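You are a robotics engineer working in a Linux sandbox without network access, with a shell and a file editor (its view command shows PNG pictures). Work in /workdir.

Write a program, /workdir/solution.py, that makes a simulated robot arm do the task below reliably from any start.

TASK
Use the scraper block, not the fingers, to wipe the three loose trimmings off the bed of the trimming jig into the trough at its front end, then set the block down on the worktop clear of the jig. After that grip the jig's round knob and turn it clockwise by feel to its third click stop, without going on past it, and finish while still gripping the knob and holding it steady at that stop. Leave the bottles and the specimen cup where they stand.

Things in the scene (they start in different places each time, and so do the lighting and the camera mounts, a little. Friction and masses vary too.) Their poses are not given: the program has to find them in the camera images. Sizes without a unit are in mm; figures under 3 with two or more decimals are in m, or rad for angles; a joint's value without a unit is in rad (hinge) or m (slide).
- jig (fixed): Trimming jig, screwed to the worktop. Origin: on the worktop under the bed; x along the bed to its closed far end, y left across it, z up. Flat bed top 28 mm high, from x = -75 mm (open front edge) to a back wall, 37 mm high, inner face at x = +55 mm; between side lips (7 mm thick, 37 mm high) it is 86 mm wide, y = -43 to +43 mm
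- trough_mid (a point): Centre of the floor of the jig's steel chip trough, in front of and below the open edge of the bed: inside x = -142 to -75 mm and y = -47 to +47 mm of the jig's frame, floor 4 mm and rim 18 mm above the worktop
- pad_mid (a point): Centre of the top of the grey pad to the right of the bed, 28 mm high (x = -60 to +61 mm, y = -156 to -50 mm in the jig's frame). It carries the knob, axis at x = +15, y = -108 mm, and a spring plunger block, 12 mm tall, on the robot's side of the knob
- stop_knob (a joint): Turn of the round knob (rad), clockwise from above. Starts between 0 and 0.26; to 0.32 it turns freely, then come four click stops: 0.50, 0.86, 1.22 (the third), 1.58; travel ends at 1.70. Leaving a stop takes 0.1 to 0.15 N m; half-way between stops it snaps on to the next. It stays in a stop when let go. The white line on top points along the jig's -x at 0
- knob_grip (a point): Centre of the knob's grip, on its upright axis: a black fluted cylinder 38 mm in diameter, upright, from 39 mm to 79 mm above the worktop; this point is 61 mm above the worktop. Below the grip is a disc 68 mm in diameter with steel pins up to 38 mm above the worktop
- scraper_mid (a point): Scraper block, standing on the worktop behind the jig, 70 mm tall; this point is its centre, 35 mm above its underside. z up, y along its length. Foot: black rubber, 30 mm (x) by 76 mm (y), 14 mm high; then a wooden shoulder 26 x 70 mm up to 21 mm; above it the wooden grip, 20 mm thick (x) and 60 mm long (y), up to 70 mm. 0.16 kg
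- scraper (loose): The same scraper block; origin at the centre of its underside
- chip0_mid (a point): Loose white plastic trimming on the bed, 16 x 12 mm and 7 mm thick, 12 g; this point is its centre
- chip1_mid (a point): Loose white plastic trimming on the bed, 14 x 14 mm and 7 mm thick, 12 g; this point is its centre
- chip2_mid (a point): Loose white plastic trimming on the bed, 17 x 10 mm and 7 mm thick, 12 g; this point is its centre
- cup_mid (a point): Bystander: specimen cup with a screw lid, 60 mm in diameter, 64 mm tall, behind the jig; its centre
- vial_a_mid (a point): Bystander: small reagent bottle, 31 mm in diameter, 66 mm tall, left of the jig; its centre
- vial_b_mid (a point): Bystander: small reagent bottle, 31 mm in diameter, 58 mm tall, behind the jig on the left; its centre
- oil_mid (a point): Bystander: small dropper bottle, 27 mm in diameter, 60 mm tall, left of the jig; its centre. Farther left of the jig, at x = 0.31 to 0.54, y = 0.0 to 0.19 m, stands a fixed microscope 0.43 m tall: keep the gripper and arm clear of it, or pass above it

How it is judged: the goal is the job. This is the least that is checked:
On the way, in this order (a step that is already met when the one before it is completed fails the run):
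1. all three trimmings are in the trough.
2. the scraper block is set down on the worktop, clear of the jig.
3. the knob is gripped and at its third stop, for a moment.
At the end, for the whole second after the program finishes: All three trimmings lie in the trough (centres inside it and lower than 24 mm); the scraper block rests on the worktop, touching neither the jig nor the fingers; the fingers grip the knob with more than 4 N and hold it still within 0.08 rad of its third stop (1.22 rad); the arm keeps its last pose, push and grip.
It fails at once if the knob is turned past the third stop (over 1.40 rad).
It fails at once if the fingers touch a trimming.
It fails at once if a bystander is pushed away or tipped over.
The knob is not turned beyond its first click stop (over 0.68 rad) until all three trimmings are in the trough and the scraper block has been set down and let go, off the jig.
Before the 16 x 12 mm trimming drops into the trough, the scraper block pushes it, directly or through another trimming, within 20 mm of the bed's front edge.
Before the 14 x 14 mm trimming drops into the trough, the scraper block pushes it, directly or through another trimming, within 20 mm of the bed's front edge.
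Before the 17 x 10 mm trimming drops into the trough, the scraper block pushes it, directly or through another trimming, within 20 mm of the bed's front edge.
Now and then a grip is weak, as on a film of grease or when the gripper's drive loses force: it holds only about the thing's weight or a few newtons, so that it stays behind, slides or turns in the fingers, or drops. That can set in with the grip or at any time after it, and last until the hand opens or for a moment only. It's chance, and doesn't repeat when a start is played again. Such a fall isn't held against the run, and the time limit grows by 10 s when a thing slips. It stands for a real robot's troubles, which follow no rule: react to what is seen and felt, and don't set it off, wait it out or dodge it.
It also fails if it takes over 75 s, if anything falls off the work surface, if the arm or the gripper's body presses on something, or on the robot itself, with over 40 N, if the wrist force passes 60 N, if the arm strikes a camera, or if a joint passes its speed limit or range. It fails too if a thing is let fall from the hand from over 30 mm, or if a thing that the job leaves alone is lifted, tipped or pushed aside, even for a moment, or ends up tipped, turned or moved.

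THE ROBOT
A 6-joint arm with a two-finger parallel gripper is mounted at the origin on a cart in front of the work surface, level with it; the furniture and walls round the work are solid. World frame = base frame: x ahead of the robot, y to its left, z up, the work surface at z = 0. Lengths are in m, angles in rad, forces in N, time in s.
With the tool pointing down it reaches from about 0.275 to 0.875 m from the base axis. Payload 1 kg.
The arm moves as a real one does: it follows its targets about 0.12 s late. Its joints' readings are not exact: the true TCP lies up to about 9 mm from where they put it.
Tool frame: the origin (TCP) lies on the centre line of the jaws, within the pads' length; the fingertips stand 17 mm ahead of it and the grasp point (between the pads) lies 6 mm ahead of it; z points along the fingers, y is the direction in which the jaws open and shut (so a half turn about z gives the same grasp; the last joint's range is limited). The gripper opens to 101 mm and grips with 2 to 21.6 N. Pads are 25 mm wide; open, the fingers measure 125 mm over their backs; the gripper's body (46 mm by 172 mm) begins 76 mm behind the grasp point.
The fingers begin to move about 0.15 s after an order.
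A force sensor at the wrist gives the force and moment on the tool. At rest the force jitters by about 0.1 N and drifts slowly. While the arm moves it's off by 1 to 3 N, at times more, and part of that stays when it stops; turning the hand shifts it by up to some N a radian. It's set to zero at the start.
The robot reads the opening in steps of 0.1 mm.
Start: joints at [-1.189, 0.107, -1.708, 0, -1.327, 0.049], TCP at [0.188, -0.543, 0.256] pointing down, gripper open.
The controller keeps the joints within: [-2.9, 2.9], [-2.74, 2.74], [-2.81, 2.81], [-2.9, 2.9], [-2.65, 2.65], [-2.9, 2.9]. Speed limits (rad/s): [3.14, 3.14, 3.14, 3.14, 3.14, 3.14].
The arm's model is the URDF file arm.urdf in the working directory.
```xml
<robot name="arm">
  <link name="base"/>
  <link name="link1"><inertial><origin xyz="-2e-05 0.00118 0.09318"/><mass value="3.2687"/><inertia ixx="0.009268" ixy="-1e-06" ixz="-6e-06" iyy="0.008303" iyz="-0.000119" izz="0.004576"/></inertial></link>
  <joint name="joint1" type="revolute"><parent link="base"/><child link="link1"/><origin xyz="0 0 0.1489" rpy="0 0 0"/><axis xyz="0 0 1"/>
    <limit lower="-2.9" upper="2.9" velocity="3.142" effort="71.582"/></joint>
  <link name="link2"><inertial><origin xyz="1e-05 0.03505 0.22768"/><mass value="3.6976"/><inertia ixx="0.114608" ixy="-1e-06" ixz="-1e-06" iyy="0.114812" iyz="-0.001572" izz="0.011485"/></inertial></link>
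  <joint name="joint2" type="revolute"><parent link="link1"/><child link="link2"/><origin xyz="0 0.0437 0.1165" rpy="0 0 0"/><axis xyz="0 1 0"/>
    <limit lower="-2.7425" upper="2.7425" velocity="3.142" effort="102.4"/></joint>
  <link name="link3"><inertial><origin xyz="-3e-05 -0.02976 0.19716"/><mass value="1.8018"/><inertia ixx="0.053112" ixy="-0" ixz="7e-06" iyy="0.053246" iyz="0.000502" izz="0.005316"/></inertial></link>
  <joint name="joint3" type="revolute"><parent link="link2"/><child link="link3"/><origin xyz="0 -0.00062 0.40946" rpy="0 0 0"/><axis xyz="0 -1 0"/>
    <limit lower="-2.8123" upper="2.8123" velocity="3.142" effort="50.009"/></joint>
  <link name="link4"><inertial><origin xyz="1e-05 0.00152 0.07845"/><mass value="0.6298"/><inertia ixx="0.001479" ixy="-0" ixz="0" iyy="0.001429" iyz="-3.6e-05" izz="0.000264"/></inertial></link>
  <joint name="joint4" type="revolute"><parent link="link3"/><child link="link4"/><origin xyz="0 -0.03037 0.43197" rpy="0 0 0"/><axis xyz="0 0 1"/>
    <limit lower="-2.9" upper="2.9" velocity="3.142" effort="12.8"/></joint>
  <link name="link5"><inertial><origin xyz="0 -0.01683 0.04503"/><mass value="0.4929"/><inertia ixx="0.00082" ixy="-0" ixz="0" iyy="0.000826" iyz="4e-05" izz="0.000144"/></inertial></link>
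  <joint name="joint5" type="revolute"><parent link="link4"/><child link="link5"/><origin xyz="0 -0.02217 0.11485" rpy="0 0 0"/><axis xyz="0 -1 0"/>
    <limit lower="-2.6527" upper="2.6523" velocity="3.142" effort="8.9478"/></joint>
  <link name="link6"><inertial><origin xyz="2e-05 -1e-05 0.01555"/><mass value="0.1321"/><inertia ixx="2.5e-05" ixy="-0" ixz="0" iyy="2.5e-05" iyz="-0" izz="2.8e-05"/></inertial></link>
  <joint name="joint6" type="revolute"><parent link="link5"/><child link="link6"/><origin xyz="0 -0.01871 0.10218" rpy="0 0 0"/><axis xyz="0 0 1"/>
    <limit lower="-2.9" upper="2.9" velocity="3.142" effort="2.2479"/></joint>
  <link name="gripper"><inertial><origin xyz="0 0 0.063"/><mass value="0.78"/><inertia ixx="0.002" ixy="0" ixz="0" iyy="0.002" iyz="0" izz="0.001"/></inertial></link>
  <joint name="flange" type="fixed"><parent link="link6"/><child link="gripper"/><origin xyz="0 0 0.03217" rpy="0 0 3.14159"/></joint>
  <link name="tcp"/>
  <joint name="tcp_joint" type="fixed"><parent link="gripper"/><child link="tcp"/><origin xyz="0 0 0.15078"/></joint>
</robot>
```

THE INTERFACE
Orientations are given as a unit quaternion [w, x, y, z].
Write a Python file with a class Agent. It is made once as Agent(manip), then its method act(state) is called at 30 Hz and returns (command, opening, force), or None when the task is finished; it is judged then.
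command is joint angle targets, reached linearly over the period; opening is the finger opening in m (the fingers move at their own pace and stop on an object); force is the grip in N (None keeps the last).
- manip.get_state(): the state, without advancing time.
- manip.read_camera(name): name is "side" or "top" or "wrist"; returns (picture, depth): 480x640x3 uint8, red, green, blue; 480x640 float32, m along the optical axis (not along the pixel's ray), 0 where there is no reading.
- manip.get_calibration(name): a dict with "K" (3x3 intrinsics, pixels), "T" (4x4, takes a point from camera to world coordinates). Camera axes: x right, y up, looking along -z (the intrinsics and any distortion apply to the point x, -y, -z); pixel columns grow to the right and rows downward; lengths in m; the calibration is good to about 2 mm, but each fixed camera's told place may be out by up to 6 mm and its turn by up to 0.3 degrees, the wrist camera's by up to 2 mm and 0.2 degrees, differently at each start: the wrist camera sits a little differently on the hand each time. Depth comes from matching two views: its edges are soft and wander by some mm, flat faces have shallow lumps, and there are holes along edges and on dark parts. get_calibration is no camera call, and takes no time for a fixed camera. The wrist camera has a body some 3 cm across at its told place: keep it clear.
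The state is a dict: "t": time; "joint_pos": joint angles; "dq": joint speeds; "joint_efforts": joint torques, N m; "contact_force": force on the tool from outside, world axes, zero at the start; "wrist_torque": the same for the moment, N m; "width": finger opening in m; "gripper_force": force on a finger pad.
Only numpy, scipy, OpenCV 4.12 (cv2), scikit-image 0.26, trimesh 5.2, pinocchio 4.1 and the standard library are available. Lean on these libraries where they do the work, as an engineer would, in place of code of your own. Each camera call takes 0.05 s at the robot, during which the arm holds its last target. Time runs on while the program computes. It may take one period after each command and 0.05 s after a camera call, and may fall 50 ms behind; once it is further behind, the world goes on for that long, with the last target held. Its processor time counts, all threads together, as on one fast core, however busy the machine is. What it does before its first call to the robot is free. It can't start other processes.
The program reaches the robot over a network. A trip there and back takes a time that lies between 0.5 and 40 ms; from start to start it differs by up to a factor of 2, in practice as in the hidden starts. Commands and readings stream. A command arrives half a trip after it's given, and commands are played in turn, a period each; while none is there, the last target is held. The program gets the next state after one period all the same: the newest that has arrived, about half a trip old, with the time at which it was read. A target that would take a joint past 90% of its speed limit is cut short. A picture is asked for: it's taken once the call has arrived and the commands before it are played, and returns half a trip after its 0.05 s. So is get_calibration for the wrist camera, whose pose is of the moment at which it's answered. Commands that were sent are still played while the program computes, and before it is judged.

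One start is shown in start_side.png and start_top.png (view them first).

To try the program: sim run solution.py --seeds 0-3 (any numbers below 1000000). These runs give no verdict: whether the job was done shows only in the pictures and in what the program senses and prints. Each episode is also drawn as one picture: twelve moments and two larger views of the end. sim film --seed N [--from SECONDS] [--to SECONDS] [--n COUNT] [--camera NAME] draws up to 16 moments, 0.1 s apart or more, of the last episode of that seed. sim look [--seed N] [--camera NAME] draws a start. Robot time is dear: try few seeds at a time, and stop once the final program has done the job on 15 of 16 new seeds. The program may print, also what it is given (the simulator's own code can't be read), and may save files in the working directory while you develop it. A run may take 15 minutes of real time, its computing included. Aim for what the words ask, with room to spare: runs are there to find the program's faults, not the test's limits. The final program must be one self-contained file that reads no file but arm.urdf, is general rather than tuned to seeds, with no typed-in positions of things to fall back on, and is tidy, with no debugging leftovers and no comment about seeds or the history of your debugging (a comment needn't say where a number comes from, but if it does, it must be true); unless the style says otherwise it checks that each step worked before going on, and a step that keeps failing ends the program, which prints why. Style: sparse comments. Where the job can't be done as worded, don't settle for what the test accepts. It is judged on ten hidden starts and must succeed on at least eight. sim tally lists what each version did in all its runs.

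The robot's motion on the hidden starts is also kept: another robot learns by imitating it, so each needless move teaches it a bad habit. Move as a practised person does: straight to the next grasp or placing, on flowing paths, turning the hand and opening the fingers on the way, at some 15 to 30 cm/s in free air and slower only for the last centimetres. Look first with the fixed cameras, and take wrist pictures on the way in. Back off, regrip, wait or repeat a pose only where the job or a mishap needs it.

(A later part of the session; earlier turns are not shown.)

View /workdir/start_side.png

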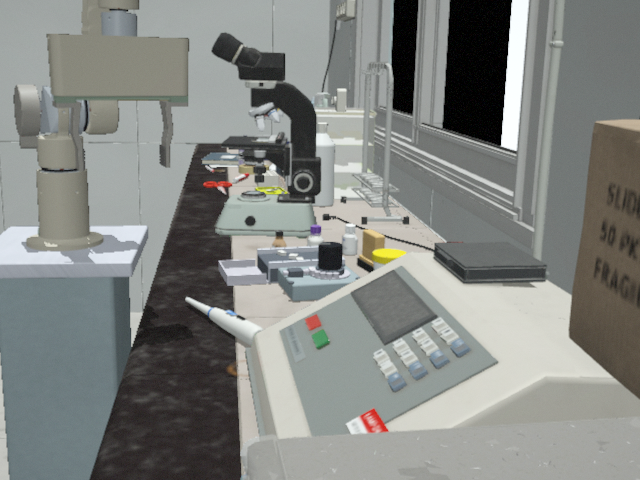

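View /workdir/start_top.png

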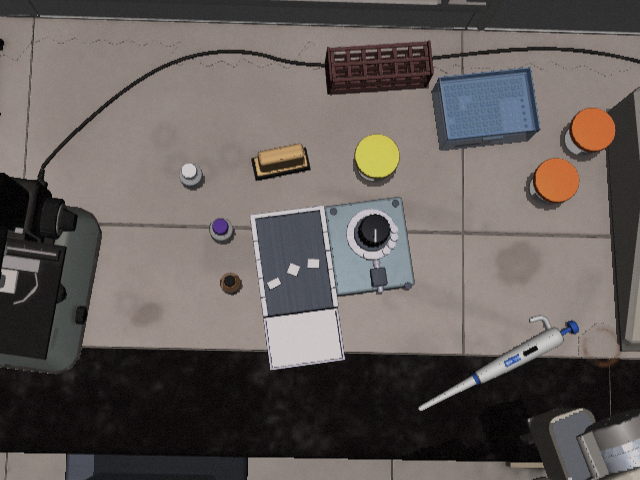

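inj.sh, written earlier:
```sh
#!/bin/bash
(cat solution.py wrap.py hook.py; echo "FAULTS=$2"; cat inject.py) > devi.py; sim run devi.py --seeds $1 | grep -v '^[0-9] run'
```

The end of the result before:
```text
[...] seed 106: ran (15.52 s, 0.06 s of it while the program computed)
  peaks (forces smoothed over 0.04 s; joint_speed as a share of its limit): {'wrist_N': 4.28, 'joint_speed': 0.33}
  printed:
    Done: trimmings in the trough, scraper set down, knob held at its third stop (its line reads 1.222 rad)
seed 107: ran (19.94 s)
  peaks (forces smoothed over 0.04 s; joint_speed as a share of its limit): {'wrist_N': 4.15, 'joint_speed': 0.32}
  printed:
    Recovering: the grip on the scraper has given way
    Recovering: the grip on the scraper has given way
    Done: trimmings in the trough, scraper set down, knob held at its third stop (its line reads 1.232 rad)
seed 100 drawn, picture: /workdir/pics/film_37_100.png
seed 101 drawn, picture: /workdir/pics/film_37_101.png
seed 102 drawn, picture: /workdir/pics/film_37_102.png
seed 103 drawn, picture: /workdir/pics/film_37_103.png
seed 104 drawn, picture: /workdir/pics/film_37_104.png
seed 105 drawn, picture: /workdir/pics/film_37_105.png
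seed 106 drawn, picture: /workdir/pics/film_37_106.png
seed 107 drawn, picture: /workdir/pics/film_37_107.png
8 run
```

```bash
cd /workdir; sim run solution.py --seeds 108-115; sim film --seed 107 --from 3.6 --to 13.5 --n 16 --camera wrist
```

```text
seed 108: ran (15.36 s, 0.15 s of it while the program computed)
  peaks (forces smoothed over 0.04 s; joint_speed as a share of its limit): {'wrist_N': 3.86, 'joint_speed': 0.33}
  printed:
    Done: trimmings in the trough, scraper set down, knob held at its third stop (its line reads 1.224 rad)
seed 109: ran (15.64 s)
  peaks (forces smoothed over 0.04 s; joint_speed as a share of its limit): {'wrist_N': 3.49, 'joint_speed': 0.33}
  printed:
    Done: trimmings in the trough, scraper set down, knob held at its third stop (its line reads 1.225 rad)
seed 110: ran (15.8 s, 0.11 s of it while the program computed)
  peaks (forces smoothed over 0.04 s; joint_speed as a share of its limit): {'wrist_N': 3.79, 'joint_speed': 0.31}
  printed:
    Done: trimmings in the trough, scraper set down, knob held at its third stop (its line reads 1.218 rad)
seed 111: ran (15.71 s)
  peaks (forces smoothed over 0.04 s; joint_speed as a share of its limit): {'wrist_N': 3.97, 'joint_speed': 0.34}
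  printed:
    Done: trimmings in the trough, scraper set down, knob held at its third stop (its line reads 1.231 rad)
seed 112: ran (17.34 s, 0.08 s of it while the program computed)
  peaks (forces smoothed over 0.04 s; joint_speed as a share of its limit): {'wrist_N': 3.55, 'joint_speed': 0.33}
  printed:
    Recovering: the grip on the scraper has given way
    Done: trimmings in the trough, scraper set down, knob held at its third stop (its line reads 1.222 rad)
seed 113: ran (15.82 s, 0.16 s of it while the program computed)
  peaks (forces smoothed over 0.04 s; joint_speed as a share of its limit): {'wrist_N': 5.28, 'joint_speed': 0.31}
  printed:
    Done: trimmings in the trough, scraper set down, knob held at its third stop (its line reads 1.227 rad)
seed 114: ran (15.86 s)
  peaks (forces smoothed over 0.04 s; joint_speed as a share of its limit): {'wrist_N': 4.12, 'joint_speed': 0.33}
  printed:
    Done: trimmings in the trough, scraper set down, knob held at its third stop (its line reads 1.226 rad)
seed 115: ran (15.84 s, 0.1 s of it while the program computed)
  peaks (forces smoothed over 0.04 s; joint_speed as a share of its limit): {'wrist_N': 4.96, 'joint_speed': 0.34}
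  printed:
    Done: trimmings in the trough, scraper set down, knob held at its third stop (its line reads 1.227 rad)
seed 108 drawn, picture: /workdir/pics/film_45_108.png
seed 109 drawn, picture: /workdir/pics/film_45_109.png
seed 110 drawn, picture: /workdir/pics/film_45_110.png
seed 111 drawn, picture: /workdir/pics/film_45_111.png
seed 112 drawn, picture: /workdir/pics/film_45_112.png
seed 113 drawn, picture: /workdir/pics/film_45_113.png
seed 114 drawn, picture: /workdir/pics/film_45_114.png
seed 115 drawn, picture: /workdir/pics/film_45_115.png
8 run
picture: /workdir/pics/part_3_107.png
```

```bash
cd /workdir; for s in $(seq 100 115); do a=$(sim film --seed $s --from 0 --to 10.2 --n 2 --camera top | sed 's/.*: //' | tail -1); cp $a data/top_$s.png; done; python - <<'E'
import cv2,glob,numpy as np
print(cv2.imread('data/top_100.png').shape)
ends=[];tops=[]
for s in range(100,116):
    im=cv2.imread(glob.glob(f'pics/film_*_{s}.png')[0])[675:]
    e=np.hstack([cv2.resize(im[:,100:600],(250,225),interpolation=cv2.INTER_AREA),im[100:325+0,770:1020]]).copy();cv2.putText(e,str(s),(3,18),0,.6,(0,0,255),2);ends.append(e)
    t=cv2.imread(f'data/top_{s}.png');h,w=t.shape[:2]
cv2.imwrite('data/ends.png',np.vstack([np.hstack(ends[i:i+4]) for i in range(0,16,4)]))
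E
sim film --seed 112 --from 3.6 --to 12 --n 16 --camera wrist
```

View /workdir/data/ends.png

View /workdir/pics/part_3_107.png

View /workdir/data/top_100.png

```text
(450, 1200, 3)
picture: /workdir/pics/part_20_112.png
```

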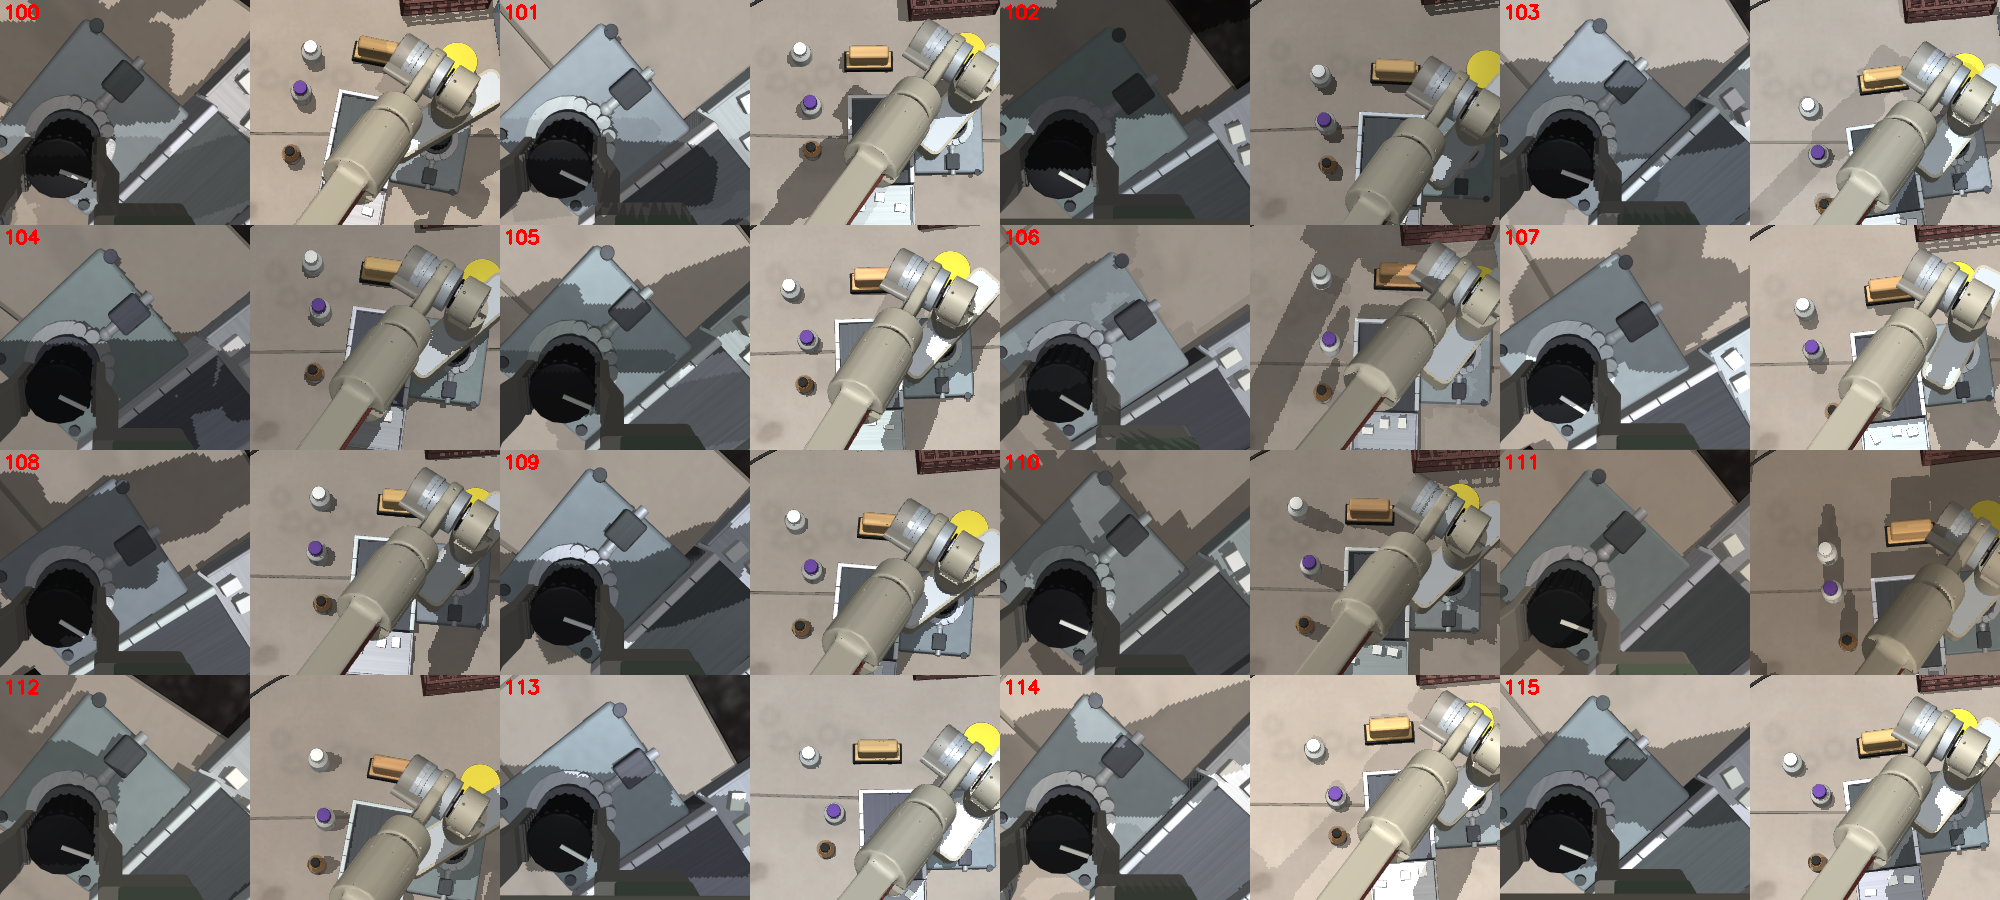

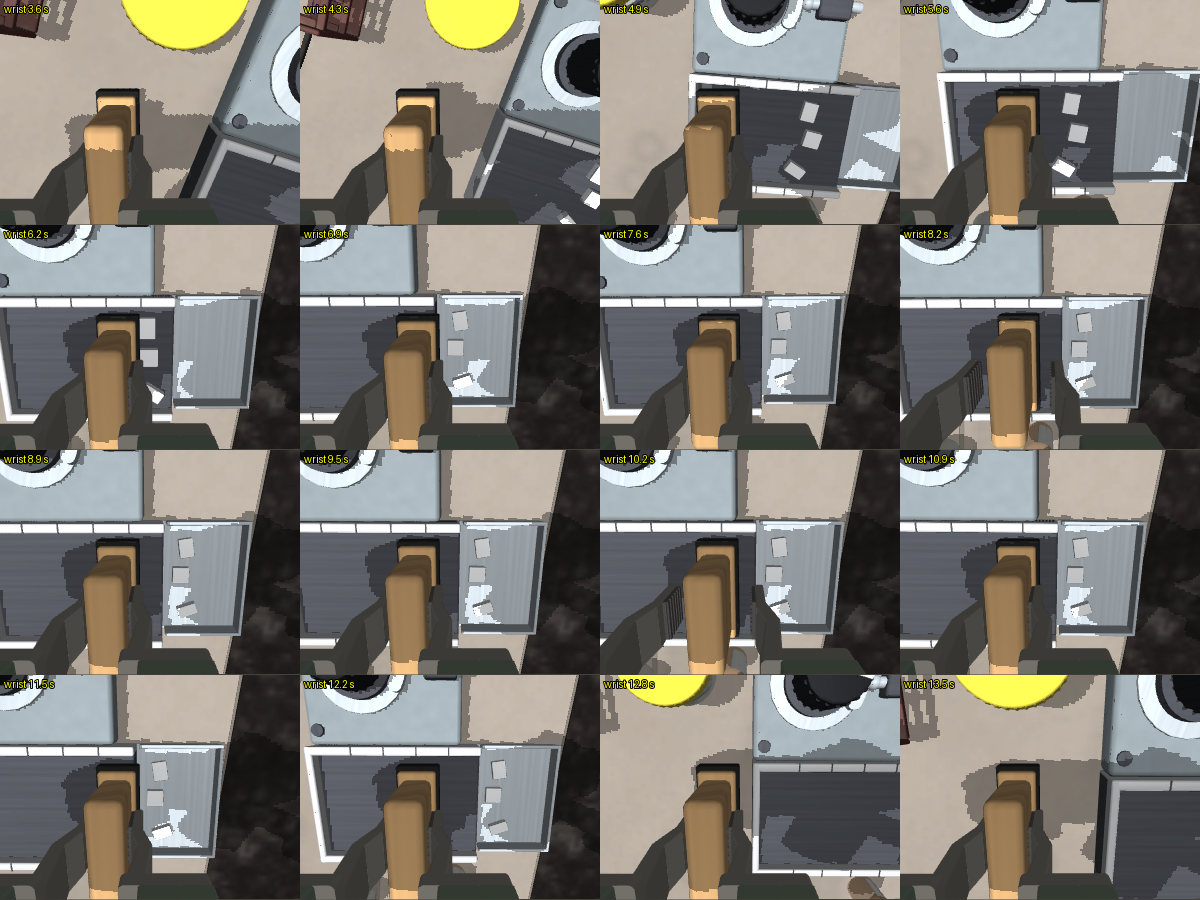

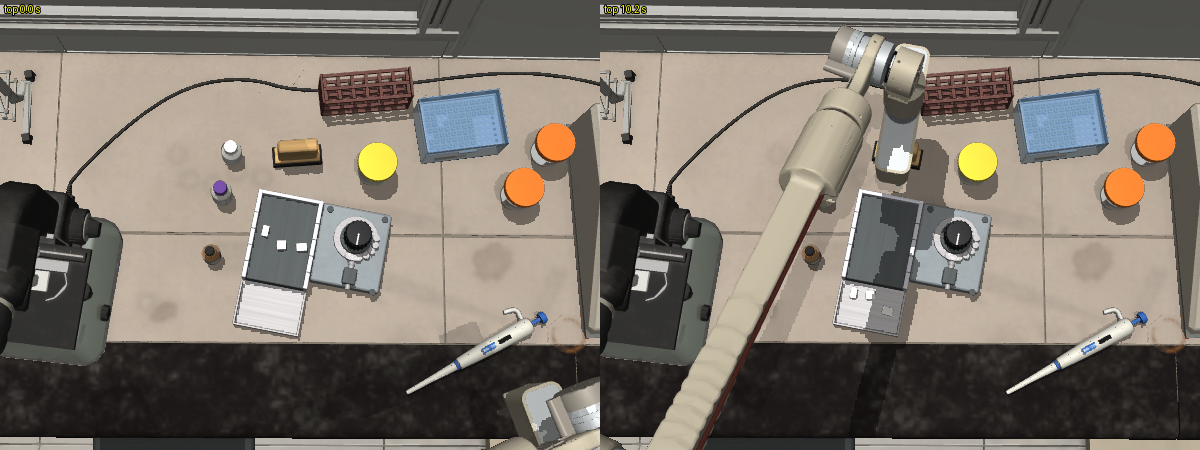

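```bash
cd /workdir; python - <<'E'
import cv2,glob,numpy as np
T=[]
for s in range(100,116):
    end=cv2.imread(glob.glob(f'pics/film_*_{s}.png')[0])[675:,600:];t=cv2.imread(f'data/top_{s}.png')
    c=np.s_[80:370,150:400]
    e=np.hstack([t[:,600:][c],cv2.addWeighted(t[:,:600],.5,end,.5,0)[c]]).copy();cv2.putText(e,str(s),(3,18),0,.6,(0,0,255),2);T.append(e)
cv2.imwrite('data/ends.png',np.vstack([np.hstack(T[i:i+4]) for i in range(0,16,4)]))
E
sim tally | tail -25; grep -n '#' solution.py
```

View /workdir/data/ends.png

View /workdir/pics/part_20_112.png

```text
versions 1-6: 18 runs
version 7, devi.py: 1 runs, on seeds 22; peak wrist force 20 N, highest fall 15 mm, largest shift of a thing to be left alone 0 mm
version 8, devi.py: 1 runs, on seeds 23; peak wrist force 3 N, highest fall 0 mm, largest shift of a thing to be left alone 0 mm
version 9, devi.py: 1 runs, on seeds 24; peak wrist force 27 N, highest fall 7 mm, largest shift of a thing to be left alone 0 mm
version 10, devi.py: 1 runs, on seeds 25; peak wrist force 3 N, highest fall 1 mm, largest shift of a thing to be left alone 0 mm
version 11, devi.py: 1 runs, on seeds 26; peak wrist force 6 N, highest fall 5 mm, largest shift of a thing to be left alone 0 mm
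version 12, devi.py: 1 runs, on seeds 23; peak wrist force 3 N, highest fall 10 mm, largest shift of a thing to be left alone 0 mm
version 13, devi.py: 1 runs, on seeds 25; peak wrist force 5 N, highest fall 5 mm, largest shift of a thing to be left alone 0 mm
version 14, devi.py: 1 runs, on seeds 27; peak wrist force 29 N, highest fall 7 mm, largest shift of a thing to be left alone 0 mm
version 15, devi.py: 1 runs, on seeds 23; peak wrist force 4 N, highest fall 10 mm, largest shift of a thing to be left alone 0 mm
version 16, devi.py: 1 runs, on seeds 28; peak wrist force 7 N, highest fall 0 mm, largest shift of a thing to be left alone 0 mm
version 17, devi.py: 1 runs, on seeds 23; peak wrist force 4 N, highest fall 7 mm, largest shift of a thing to be left alone 0 mm
version 18, solution.py as it stands: 16 runs, on seeds 100-115; peak wrist force 5 N, highest fall 9 mm, largest shift of a thing to be left alone 0 mm
16:# Jig, in its own frame
22:CHIP_VOLUME = 1.05e-6  # as the depth camera shows one, with its soft edges
24:# Scraper, in its own frame; the wooden parts are (centre, half size, edge radius)
29:# The hand frame is the TCP's, turned so that x lies along the jaws' travel and z points up the fingers
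36:# Which of x, y, z and the turns about them a fit may change
420:        self.lean = np.zeros(3)  # how the hand really leans, beyond what the joints report
422:        self.held = None  # the scraper's pose in the hand frame
448:    # Sensing
531:    # Moving
576:    # The scraper
728:        # Any other fall needs the hand tilted away from the robot, and the window leaves the wrist no room for that
769:    # The knob
```

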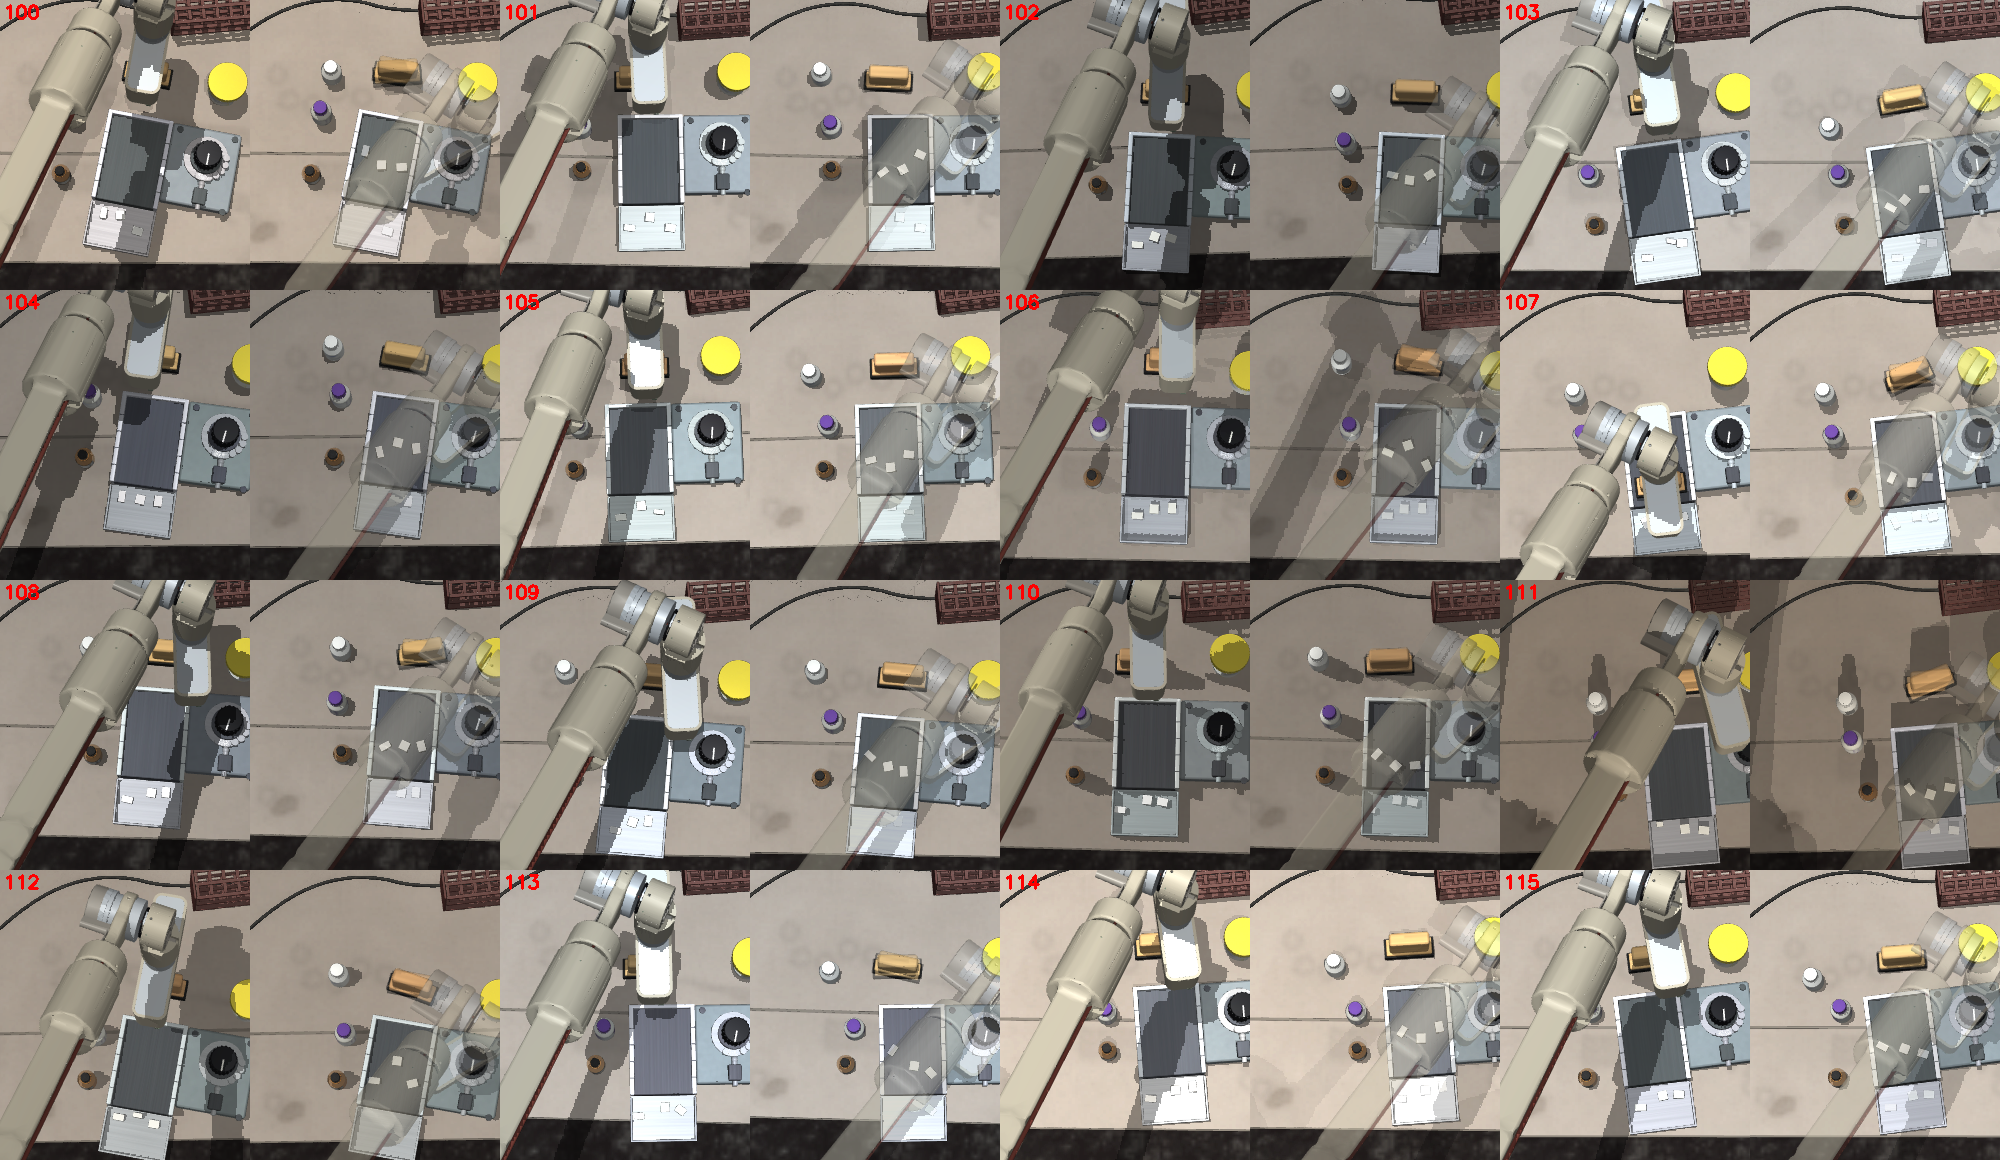

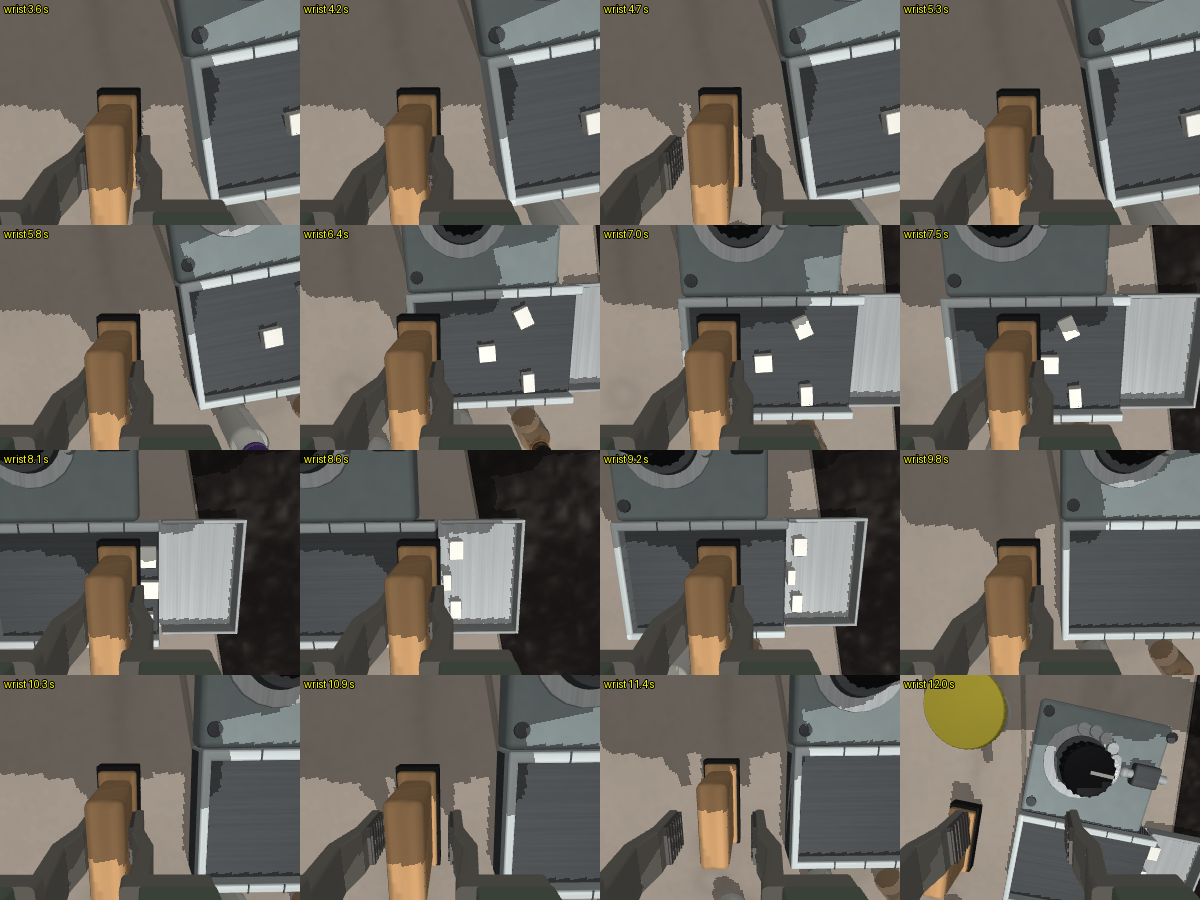

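```bash
cd /workdir; mkdir -p dev; for f in *.py inj.sh data; do [ $f != solution.py ] && mv $f dev/; done; rm -rf __pycache__; ls; sim tally | tail -1
```

```text
arm.urdf
dev
pics
solution.py
start_side.png
start_top.png
version 18, solution.py as it stands: 16 runs, on seeds 100-115; peak wrist force 5 N, highest fall 9 mm, largest shift of a thing to be left alone 0 mm
```

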